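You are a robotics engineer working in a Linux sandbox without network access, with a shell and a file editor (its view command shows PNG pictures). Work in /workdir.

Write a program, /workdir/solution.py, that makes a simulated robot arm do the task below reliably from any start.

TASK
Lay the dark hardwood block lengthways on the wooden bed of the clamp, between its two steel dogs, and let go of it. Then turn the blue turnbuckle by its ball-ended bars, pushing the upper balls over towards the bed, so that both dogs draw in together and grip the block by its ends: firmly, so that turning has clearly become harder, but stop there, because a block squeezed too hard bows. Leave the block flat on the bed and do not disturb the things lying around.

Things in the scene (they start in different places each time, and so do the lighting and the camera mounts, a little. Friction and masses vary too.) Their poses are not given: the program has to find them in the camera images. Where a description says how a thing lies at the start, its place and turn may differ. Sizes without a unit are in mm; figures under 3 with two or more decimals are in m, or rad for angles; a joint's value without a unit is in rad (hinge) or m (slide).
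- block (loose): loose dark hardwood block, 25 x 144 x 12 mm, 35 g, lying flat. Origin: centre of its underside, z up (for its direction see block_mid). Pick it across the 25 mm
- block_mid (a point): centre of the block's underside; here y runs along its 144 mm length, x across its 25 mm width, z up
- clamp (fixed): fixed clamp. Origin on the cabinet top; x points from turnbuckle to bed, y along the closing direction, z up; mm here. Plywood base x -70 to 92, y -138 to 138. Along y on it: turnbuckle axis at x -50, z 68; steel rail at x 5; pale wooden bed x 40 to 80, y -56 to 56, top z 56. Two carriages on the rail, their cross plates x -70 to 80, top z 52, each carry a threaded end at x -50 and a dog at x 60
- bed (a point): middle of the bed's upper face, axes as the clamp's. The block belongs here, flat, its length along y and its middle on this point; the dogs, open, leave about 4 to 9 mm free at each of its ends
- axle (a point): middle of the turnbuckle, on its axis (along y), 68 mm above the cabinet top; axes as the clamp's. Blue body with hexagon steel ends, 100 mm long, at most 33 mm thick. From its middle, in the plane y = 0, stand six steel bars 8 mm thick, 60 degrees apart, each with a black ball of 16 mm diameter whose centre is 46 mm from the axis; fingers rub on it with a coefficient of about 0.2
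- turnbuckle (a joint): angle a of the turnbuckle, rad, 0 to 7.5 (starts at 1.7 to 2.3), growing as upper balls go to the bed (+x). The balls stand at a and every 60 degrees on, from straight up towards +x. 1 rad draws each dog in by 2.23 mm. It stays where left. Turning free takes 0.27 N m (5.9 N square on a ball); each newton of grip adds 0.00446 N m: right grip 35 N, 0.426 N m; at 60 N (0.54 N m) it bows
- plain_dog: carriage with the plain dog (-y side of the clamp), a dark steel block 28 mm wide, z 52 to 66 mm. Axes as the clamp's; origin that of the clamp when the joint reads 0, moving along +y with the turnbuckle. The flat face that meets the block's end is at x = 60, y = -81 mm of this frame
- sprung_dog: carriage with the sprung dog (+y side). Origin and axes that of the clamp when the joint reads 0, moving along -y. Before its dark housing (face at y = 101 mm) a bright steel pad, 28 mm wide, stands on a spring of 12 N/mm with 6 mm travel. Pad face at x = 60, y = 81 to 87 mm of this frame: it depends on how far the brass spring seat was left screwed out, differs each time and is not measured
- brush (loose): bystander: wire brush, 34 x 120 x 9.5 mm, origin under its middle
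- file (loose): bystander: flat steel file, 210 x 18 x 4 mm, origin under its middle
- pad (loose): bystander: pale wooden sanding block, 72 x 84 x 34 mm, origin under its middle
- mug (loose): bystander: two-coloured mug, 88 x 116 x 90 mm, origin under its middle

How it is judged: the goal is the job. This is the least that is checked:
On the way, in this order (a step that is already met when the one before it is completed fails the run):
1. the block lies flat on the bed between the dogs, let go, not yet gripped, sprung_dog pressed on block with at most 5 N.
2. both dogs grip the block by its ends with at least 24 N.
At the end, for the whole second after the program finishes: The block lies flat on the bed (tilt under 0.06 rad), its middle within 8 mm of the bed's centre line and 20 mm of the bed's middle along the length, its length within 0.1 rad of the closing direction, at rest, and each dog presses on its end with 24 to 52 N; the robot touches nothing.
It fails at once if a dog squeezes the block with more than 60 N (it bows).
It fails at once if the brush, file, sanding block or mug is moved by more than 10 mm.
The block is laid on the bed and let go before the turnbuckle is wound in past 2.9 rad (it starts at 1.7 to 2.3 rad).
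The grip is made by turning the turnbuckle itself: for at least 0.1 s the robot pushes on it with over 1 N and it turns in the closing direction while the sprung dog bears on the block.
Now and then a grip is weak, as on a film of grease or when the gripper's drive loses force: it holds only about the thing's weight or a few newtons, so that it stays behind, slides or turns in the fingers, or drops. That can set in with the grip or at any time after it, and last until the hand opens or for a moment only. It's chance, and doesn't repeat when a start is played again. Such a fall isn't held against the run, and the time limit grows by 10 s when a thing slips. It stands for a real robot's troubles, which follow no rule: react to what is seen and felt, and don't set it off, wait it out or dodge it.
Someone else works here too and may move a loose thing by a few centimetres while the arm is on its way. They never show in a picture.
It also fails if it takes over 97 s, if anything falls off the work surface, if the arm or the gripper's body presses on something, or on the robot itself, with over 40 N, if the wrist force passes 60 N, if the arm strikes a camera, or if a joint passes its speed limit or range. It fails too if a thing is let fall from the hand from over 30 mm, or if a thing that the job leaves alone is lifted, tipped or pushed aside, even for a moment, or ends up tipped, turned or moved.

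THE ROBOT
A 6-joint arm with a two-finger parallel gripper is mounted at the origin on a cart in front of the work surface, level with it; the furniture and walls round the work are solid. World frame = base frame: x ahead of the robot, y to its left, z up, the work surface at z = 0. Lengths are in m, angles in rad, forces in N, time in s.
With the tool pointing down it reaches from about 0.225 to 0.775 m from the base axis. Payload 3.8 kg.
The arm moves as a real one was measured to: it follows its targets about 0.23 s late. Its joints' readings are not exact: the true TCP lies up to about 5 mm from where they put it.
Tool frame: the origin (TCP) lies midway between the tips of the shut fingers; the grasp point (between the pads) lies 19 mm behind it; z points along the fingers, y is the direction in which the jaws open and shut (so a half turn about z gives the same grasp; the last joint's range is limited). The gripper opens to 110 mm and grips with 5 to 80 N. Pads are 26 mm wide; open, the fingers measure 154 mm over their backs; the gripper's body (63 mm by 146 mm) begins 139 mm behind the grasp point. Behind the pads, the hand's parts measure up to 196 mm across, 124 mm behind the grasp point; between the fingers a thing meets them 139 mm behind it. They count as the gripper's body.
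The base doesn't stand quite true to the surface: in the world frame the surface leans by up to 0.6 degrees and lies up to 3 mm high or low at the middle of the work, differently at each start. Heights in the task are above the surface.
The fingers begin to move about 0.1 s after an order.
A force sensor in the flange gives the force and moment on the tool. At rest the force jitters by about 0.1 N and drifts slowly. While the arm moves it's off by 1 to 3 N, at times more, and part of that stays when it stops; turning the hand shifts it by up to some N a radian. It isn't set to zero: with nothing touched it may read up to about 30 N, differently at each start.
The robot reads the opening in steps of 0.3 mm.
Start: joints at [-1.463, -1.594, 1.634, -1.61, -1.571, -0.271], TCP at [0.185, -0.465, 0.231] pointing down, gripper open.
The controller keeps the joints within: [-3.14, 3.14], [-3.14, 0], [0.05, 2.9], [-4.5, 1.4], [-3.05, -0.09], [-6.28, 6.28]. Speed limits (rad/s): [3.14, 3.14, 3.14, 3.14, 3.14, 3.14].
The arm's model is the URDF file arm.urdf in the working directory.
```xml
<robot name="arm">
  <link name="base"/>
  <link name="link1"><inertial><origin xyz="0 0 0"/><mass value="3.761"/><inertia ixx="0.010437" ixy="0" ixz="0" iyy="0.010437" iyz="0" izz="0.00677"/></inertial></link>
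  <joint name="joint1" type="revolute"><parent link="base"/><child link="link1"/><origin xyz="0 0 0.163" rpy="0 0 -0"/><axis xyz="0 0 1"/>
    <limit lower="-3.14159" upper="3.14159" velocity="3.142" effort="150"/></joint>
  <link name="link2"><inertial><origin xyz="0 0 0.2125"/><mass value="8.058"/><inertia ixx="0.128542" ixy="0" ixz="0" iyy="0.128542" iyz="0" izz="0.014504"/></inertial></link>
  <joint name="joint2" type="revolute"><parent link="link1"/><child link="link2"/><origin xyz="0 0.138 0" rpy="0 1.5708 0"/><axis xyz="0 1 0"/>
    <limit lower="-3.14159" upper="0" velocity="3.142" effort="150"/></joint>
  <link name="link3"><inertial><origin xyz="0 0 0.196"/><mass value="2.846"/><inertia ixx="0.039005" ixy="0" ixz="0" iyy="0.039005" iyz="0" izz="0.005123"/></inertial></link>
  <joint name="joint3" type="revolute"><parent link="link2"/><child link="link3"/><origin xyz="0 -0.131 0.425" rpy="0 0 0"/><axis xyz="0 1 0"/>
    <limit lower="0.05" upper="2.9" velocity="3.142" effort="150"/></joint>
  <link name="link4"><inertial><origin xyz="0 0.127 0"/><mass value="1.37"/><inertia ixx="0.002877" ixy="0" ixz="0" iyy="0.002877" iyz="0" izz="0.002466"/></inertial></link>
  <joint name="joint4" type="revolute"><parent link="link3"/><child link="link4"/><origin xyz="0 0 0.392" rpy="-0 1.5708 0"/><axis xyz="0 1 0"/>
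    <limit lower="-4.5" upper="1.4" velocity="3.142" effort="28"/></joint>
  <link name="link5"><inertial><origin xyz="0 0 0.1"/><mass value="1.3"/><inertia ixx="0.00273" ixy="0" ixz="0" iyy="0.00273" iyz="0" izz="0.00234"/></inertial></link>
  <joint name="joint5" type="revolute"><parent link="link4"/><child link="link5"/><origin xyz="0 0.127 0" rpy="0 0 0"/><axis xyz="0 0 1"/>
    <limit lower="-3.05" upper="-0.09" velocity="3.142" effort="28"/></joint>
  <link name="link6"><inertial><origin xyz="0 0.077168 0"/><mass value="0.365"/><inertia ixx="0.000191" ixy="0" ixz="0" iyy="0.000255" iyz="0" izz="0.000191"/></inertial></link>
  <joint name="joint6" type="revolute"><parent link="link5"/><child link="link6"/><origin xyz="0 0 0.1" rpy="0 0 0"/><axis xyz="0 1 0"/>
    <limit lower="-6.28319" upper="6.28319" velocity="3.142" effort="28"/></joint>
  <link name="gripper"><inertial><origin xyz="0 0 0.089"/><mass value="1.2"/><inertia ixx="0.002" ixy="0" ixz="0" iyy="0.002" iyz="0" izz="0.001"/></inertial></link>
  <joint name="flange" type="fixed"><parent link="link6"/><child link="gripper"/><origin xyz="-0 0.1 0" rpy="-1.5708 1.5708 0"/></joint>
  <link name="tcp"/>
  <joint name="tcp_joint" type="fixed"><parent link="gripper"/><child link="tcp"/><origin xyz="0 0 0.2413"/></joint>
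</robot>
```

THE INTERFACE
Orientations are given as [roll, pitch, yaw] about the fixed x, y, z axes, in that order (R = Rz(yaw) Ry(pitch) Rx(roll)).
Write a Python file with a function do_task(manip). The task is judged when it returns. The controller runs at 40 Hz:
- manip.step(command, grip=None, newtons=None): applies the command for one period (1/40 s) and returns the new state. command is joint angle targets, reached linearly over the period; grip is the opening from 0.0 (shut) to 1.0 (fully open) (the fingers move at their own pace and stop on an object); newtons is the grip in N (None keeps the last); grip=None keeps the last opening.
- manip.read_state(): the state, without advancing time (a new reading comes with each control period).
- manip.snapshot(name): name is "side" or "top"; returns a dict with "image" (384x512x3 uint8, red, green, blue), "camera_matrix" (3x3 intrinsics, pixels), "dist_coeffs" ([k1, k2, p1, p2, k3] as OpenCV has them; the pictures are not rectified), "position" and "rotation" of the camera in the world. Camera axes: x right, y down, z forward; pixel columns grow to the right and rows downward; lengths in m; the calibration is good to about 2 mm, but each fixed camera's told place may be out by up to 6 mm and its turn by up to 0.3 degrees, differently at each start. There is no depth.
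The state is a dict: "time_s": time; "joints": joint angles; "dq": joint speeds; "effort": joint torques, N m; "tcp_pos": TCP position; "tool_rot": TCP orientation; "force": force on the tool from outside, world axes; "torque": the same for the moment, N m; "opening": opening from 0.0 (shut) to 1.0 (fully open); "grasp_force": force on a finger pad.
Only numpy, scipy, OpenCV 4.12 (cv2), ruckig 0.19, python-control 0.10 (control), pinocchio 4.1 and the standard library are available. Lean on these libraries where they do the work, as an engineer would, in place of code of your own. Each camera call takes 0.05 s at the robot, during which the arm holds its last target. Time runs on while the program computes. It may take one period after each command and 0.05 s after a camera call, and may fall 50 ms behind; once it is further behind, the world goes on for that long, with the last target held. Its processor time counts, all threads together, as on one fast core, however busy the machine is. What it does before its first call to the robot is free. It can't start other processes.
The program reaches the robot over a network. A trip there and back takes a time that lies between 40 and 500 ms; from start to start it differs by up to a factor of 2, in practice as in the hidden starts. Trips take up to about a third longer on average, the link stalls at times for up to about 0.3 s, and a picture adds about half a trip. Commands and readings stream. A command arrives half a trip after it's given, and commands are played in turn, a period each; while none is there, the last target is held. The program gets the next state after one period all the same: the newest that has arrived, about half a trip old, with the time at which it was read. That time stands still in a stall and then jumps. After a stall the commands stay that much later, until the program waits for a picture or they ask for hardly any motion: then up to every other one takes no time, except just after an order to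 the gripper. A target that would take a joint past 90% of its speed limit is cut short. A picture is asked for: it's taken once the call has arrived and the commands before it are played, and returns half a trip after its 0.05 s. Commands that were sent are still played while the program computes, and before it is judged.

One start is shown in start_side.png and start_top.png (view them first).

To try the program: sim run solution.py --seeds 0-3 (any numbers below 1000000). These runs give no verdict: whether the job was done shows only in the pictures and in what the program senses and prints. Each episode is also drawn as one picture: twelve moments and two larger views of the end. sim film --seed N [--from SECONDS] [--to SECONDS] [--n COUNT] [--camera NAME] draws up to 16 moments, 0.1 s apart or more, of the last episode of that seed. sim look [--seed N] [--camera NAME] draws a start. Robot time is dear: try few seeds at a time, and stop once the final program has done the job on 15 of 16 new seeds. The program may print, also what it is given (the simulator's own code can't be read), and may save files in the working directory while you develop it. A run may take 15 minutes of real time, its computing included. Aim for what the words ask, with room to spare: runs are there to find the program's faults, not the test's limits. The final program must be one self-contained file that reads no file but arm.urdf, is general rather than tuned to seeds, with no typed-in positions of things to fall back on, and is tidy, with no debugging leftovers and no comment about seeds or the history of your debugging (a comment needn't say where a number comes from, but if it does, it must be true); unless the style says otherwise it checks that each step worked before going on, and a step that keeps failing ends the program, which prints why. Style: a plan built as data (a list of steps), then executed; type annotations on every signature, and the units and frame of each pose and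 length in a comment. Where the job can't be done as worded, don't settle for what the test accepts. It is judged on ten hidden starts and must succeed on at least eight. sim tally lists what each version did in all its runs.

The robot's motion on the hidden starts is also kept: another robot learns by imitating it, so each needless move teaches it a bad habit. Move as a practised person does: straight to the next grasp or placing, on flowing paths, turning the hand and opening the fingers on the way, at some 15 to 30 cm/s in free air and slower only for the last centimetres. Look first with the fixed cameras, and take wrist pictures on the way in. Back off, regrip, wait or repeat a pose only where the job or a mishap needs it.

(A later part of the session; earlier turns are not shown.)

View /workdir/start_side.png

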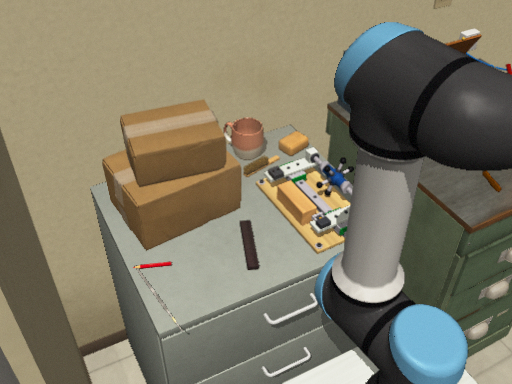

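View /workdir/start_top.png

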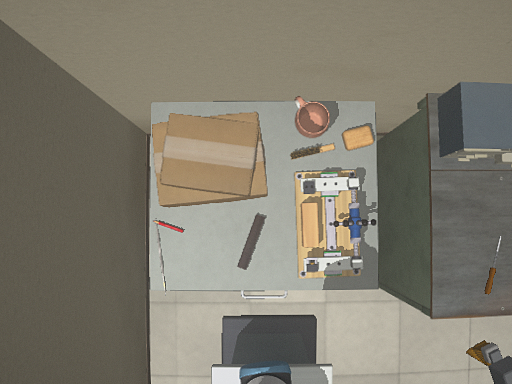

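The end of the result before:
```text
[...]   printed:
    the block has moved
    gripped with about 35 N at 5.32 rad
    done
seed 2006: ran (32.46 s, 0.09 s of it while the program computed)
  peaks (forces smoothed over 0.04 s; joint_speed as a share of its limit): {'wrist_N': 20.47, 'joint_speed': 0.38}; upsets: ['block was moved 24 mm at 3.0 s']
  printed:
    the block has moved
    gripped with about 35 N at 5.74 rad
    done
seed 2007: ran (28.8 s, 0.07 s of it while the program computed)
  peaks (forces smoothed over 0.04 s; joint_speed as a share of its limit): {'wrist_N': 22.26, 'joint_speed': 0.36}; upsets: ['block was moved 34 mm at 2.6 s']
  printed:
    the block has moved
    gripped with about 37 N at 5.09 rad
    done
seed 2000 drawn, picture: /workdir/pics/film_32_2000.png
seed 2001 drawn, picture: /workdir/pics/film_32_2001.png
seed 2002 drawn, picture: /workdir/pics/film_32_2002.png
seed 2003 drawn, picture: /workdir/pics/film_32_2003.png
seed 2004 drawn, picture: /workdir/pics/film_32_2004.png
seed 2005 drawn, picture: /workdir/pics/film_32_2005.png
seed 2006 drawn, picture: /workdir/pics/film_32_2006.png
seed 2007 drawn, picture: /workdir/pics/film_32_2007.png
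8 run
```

```bash
cd /workdir; sim run solution.py --seeds 2008-2015 | grep -v drawn; python - <<'E'
import cv2,glob,numpy as np
T=[]
for s in range(2000,2016):
    I=cv2.imread(sorted(glob.glob(f'pics/film_*_{s}.png'))[-1]);T.append(cv2.resize(np.hstack([I[850:1040,290:450],I[850:1040,860:1000]]),None,fx=1.65,fy=1.65,interpolation=cv2.INTER_CUBIC))
cv2.imwrite('a.png',np.vstack([np.hstack(T[i:i+4]) for i in range(0,16,4)]))
E
sim tally
```

View /workdir/a.png

```text
seed 2008: ran (29.73 s, 0.07 s of it while the program computed)
  peaks (forces smoothed over 0.04 s; joint_speed as a share of its limit): {'wrist_N': 26.95, 'joint_speed': 0.39}
  printed:
    gripped with about 36 N at 5.08 rad
    done
seed 2009: ran (33.37 s, 0.09 s of it while the program computed)
  peaks (forces smoothed over 0.04 s; joint_speed as a share of its limit): {'wrist_N': 22.38, 'joint_speed': 0.38}; upsets: ['block was moved 31 mm at 3.0 s']
  printed:
    the block has moved
    gripped with about 35 N at 5.89 rad
    done
seed 2010: ran (28.36 s, 0.09 s of it while the program computed)
  peaks (forces smoothed over 0.04 s; joint_speed as a share of its limit): {'wrist_N': 15.69, 'joint_speed': 0.33}
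  printed:
    gripped with about 35 N at 5.11 rad
    done
seed 2011: ran (31.46 s, 0.09 s of it while the program computed)
  peaks (forces smoothed over 0.04 s; joint_speed as a share of its limit): {'wrist_N': 17.85, 'joint_speed': 0.38}
  printed:
    gripped with about 36 N at 5.95 rad
    done
seed 2012: ran (30.12 s, 0.07 s of it while the program computed)
  peaks (forces smoothed over 0.04 s; joint_speed as a share of its limit): {'wrist_N': 15.99, 'joint_speed': 0.33}
  printed:
    gripped with about 36 N at 6.02 rad
    done
seed 2013: ran (28.04 s, 0.07 s of it while the program computed)
  peaks (forces smoothed over 0.04 s; joint_speed as a share of its limit): {'wrist_N': 16.49, 'joint_speed': 0.37}; upsets: ['block was moved 24 mm at 2.8 s']
  printed:
    the block has moved
    gripped with about 35 N at 5.37 rad
    done
seed 2014: ran (27.91 s, 0.07 s of it while the program computed)
  peaks (forces smoothed over 0.04 s; joint_speed as a share of its limit): {'wrist_N': 16.58, 'joint_speed': 0.37}; upsets: ['block was moved 28 mm at 2.8 s']
  printed:
    the block has moved
    gripped with about 35 N at 4.79 rad
    done
seed 2015: ran (28.74 s, 0.09 s of it while the program computed)
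  peaks (forces smoothed over 0.04 s; joint_speed as a share of its limit): {'wrist_N': 17.78, 'joint_speed': 0.36}; upsets: ['block was moved 31 mm at 2.8 s']
  printed:
    the block has moved
    gripped with about 35 N at 5.43 rad
    done
8 run
version 1, cap.py: 6 runs, on seeds 0-5; peak wrist force 0 N, highest fall 0 mm, largest shift of a thing to be left alone 0 mm
version 2, ex1.py: 1 runs, on seeds 0; peak wrist force 26 N, highest fall 0 mm, largest shift of a thing to be left alone 0 mm
version 3, ex2.py: 1 runs, on seeds 1; peak wrist force 1 N, highest fall 0 mm, largest shift of a thing to be left alone 0 mm
version 4, dev.py: 2 runs, on seeds 0-1; peak wrist force 31 N, highest fall 0 mm, largest shift of a thing to be left alone 0 mm
version 5, dev.py: 4 runs, on seeds 2-5; peak wrist force 20 N, highest fall 0 mm, largest shift of a thing to be left alone 0 mm
version 6, dev.py: 6 runs, on seeds 6-11; peak wrist force 18 N, highest fall 41 mm, largest shift of a thing to be left alone 0 mm
version 7, dev.py: 4 runs, on seeds 6,9,100,117; peak wrist force 26 N, highest fall 61 mm, largest shift of a thing to be left alone 0 mm
version 8, solution.py as it stands: 16 runs, on seeds 2000-2015; peak wrist force 27 N, highest fall 0 mm, largest shift of a thing to be left alone 3 mm
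```

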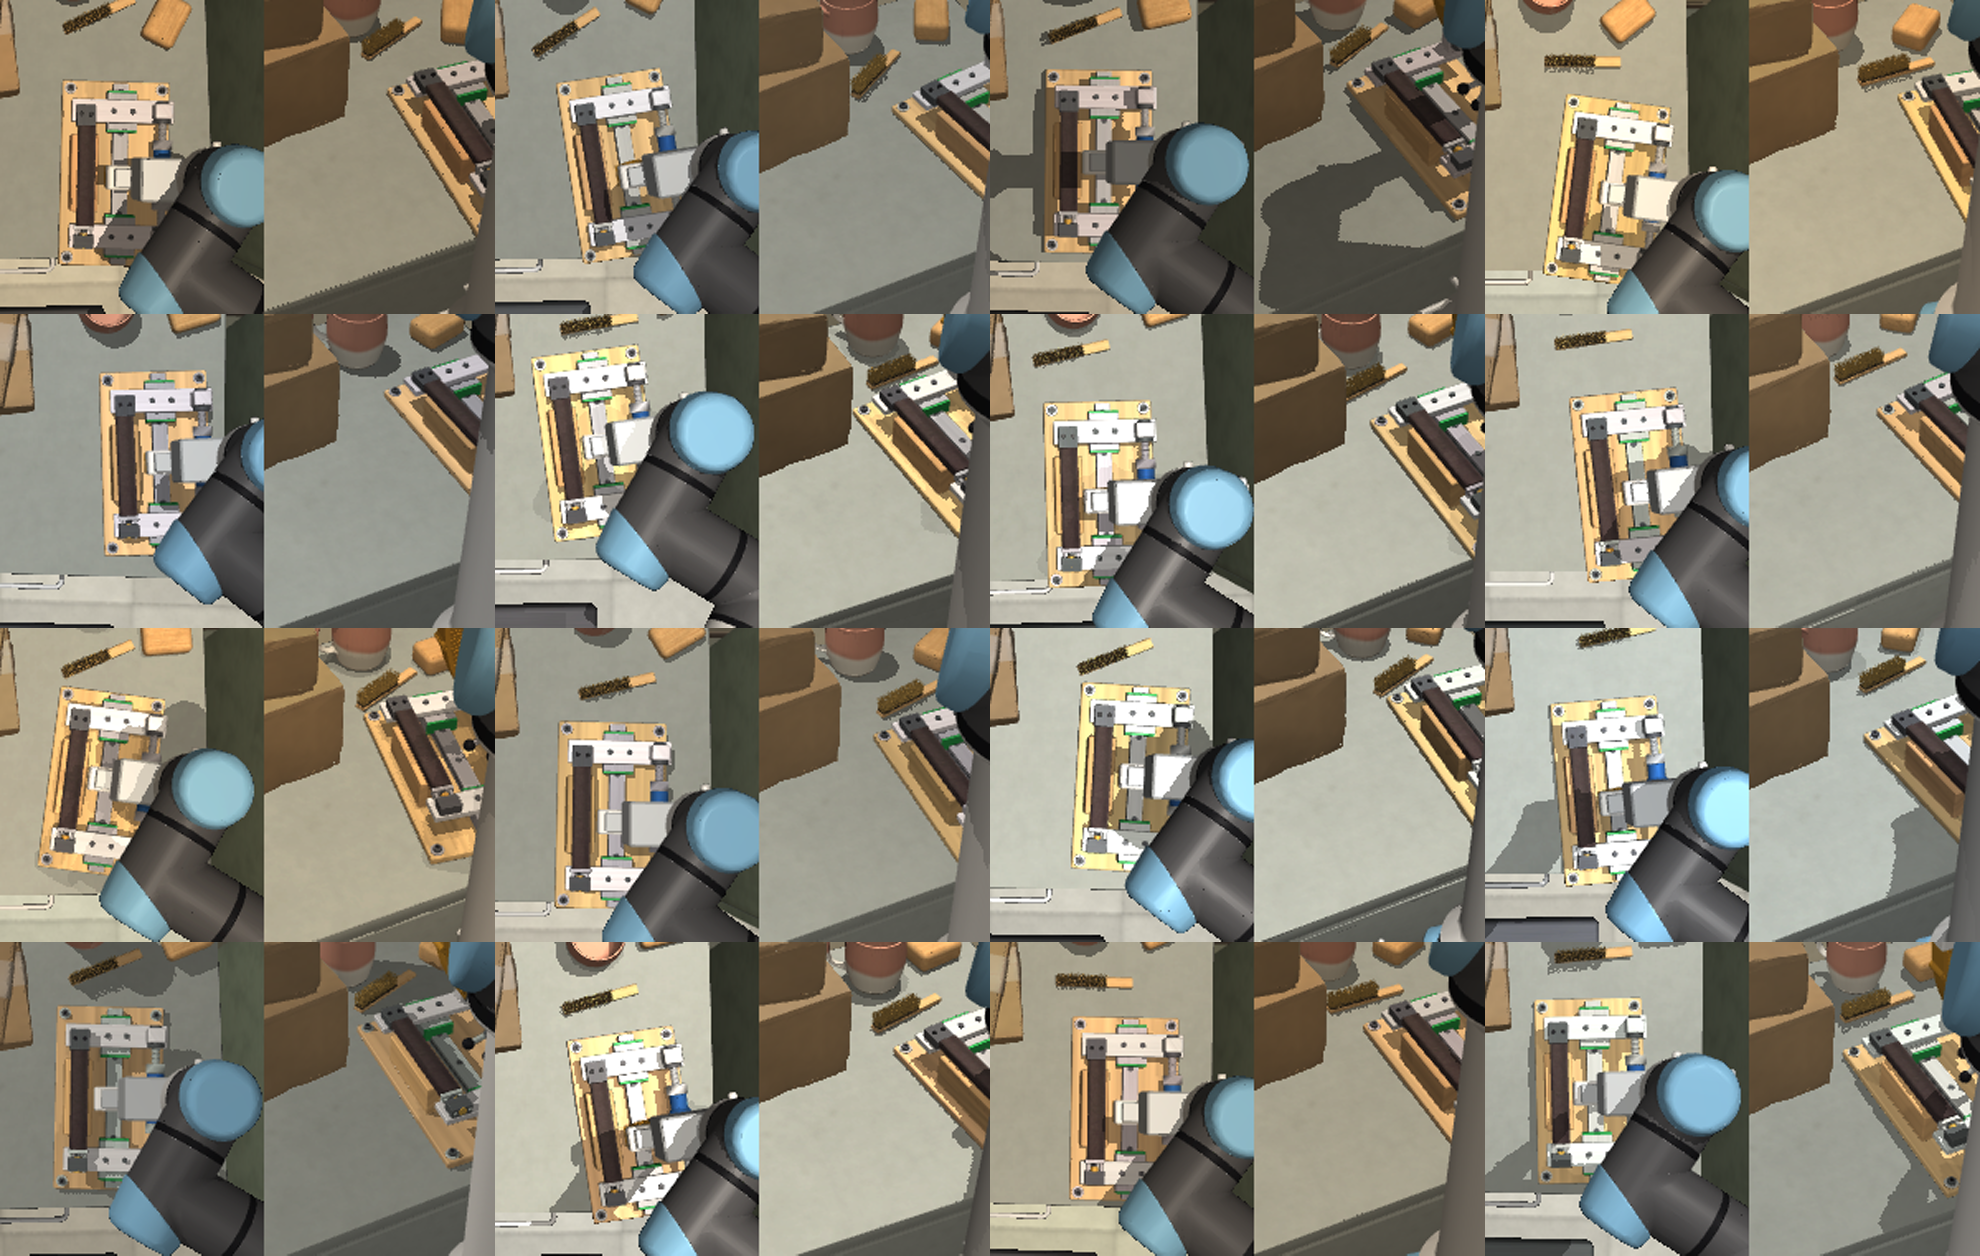

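```bash
cd /workdir; for s in $(seq 2000 2015); do f=$(sim film --seed $s --from 0 --to 26 --n 2 --camera top | grep -o '/workdir.*png'); mv $f looks/f_$s.png; done; python - <<'E'
import cv2,numpy as np
T=[]
for s in range(2000,2016):
    I=cv2.imread(f'looks/f_{s}.png');h,w=I.shape[:2]
    if s==2000:print(I.shape)
    a,b=I[:,:w//2],I[:,w//2:];d=np.clip(128+3*(a.astype(int)-b),0,255).astype('u1');W=w//2
    T.append(cv2.resize(d[int(h*.2):int(h*.8),int(W*.25):int(W*.78)],(480,400),interpolation=cv2.INTER_CUBIC))
cv2.imwrite('a.png',np.vstack([np.hstack(T[i:i+4]) for i in range(0,16,4)]))
E
```

View /workdir/a.png

```text
(450, 1200, 3)
```

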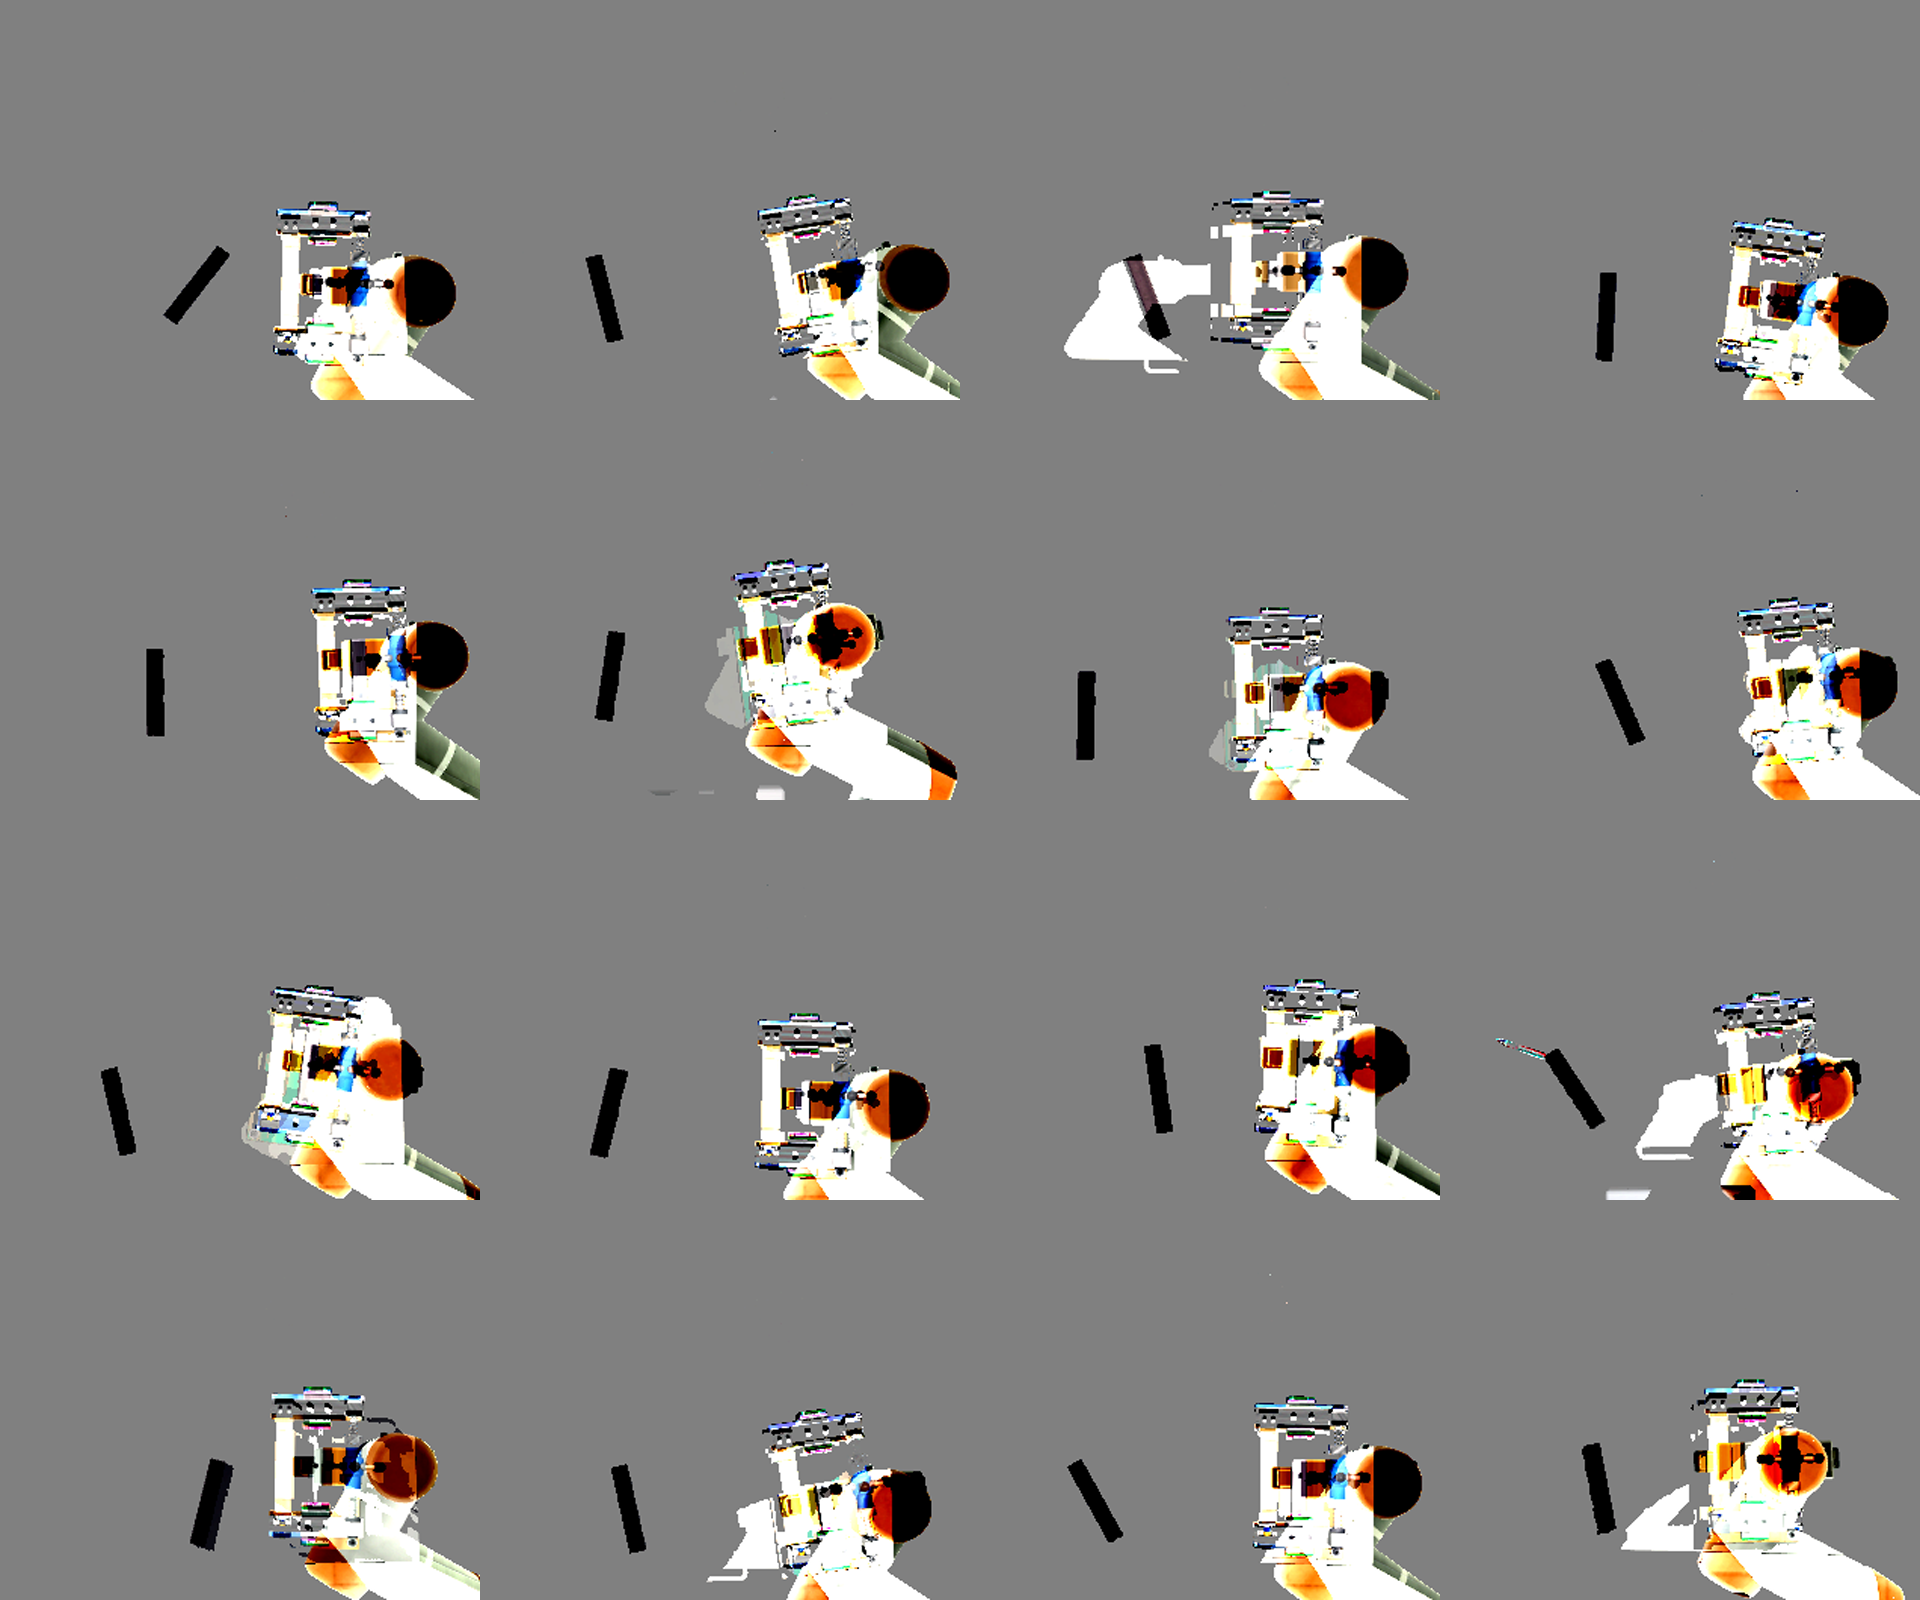

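```bash
cd /workdir; python - <<'E'
import subprocess,cv2,numpy as np,re
T=[]
for a,b in((0,1.0),(4,6),(6.5,6.9),(7.2,7.5),(7.8,8.1),(8.4,12)):
    o=subprocess.run(f'sim film --seed 2011 --from {a} --to {b} --n 2 --camera side',shell=True,capture_output=True,text=True).stdout
    I=cv2.imread(re.search(r'/workdir\S+png',o)[0])
    for J,t in((I[:,:600],a),(I[:,600:],b)):
        J=cv2.resize(J[265:355,140:280],None,fx=3.4,fy=3.4,interpolation=cv2.INTER_CUBIC);cv2.putText(J,str(t),(5,25),0,.8,(255,0,0),2);T.append(J)
cv2.imwrite('a.png',np.vstack([np.hstack(T[i:i+4]) for i in range(0,12,4)]))
E
```

View /workdir/a.png

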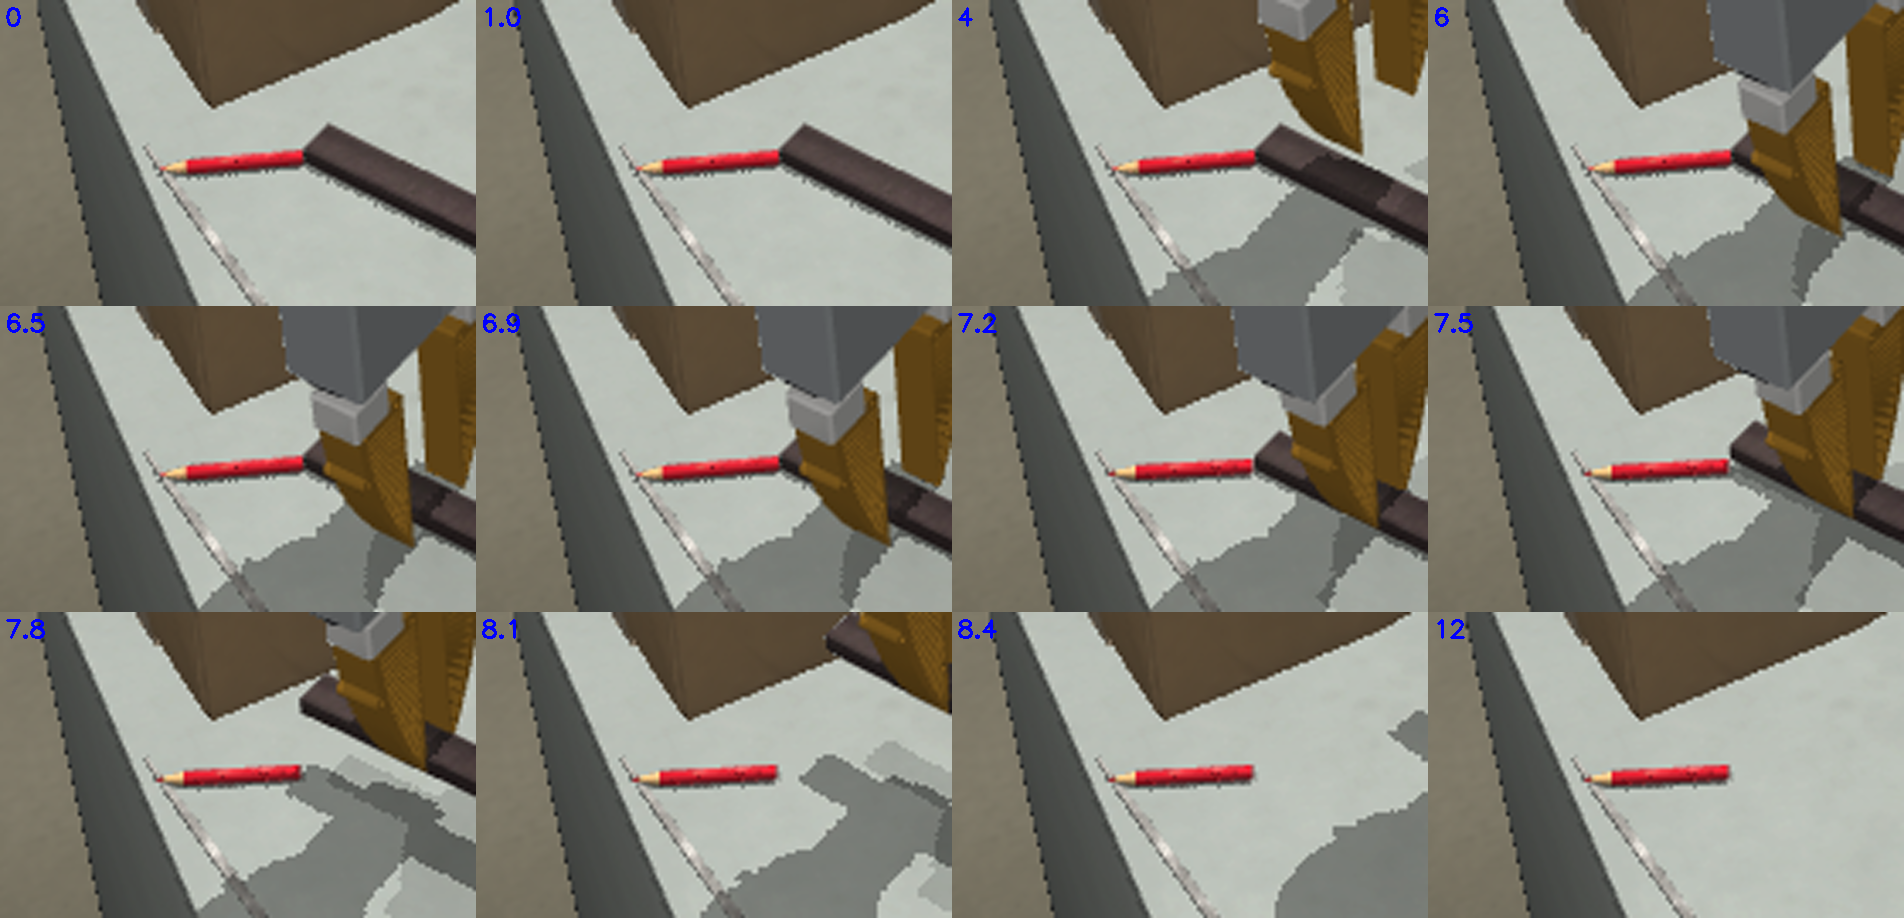

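```bash
cd /workdir; rm -rf a.png b.png cap.py core.py dev.py ed.py ex?.py i.py inj.py mkdev.py p?.py sh.py t?.py v.py z*.py data looks __pycache__; ls; sim tally | tail -1
```

```text
arm.urdf
pics
solution.py
start_side.png
start_top.png
version 8, solution.py as it stands: 16 runs, on seeds 2000-2015; peak wrist force 27 N, highest fall 0 mm, largest shift of a thing to be left alone 3 mm
```

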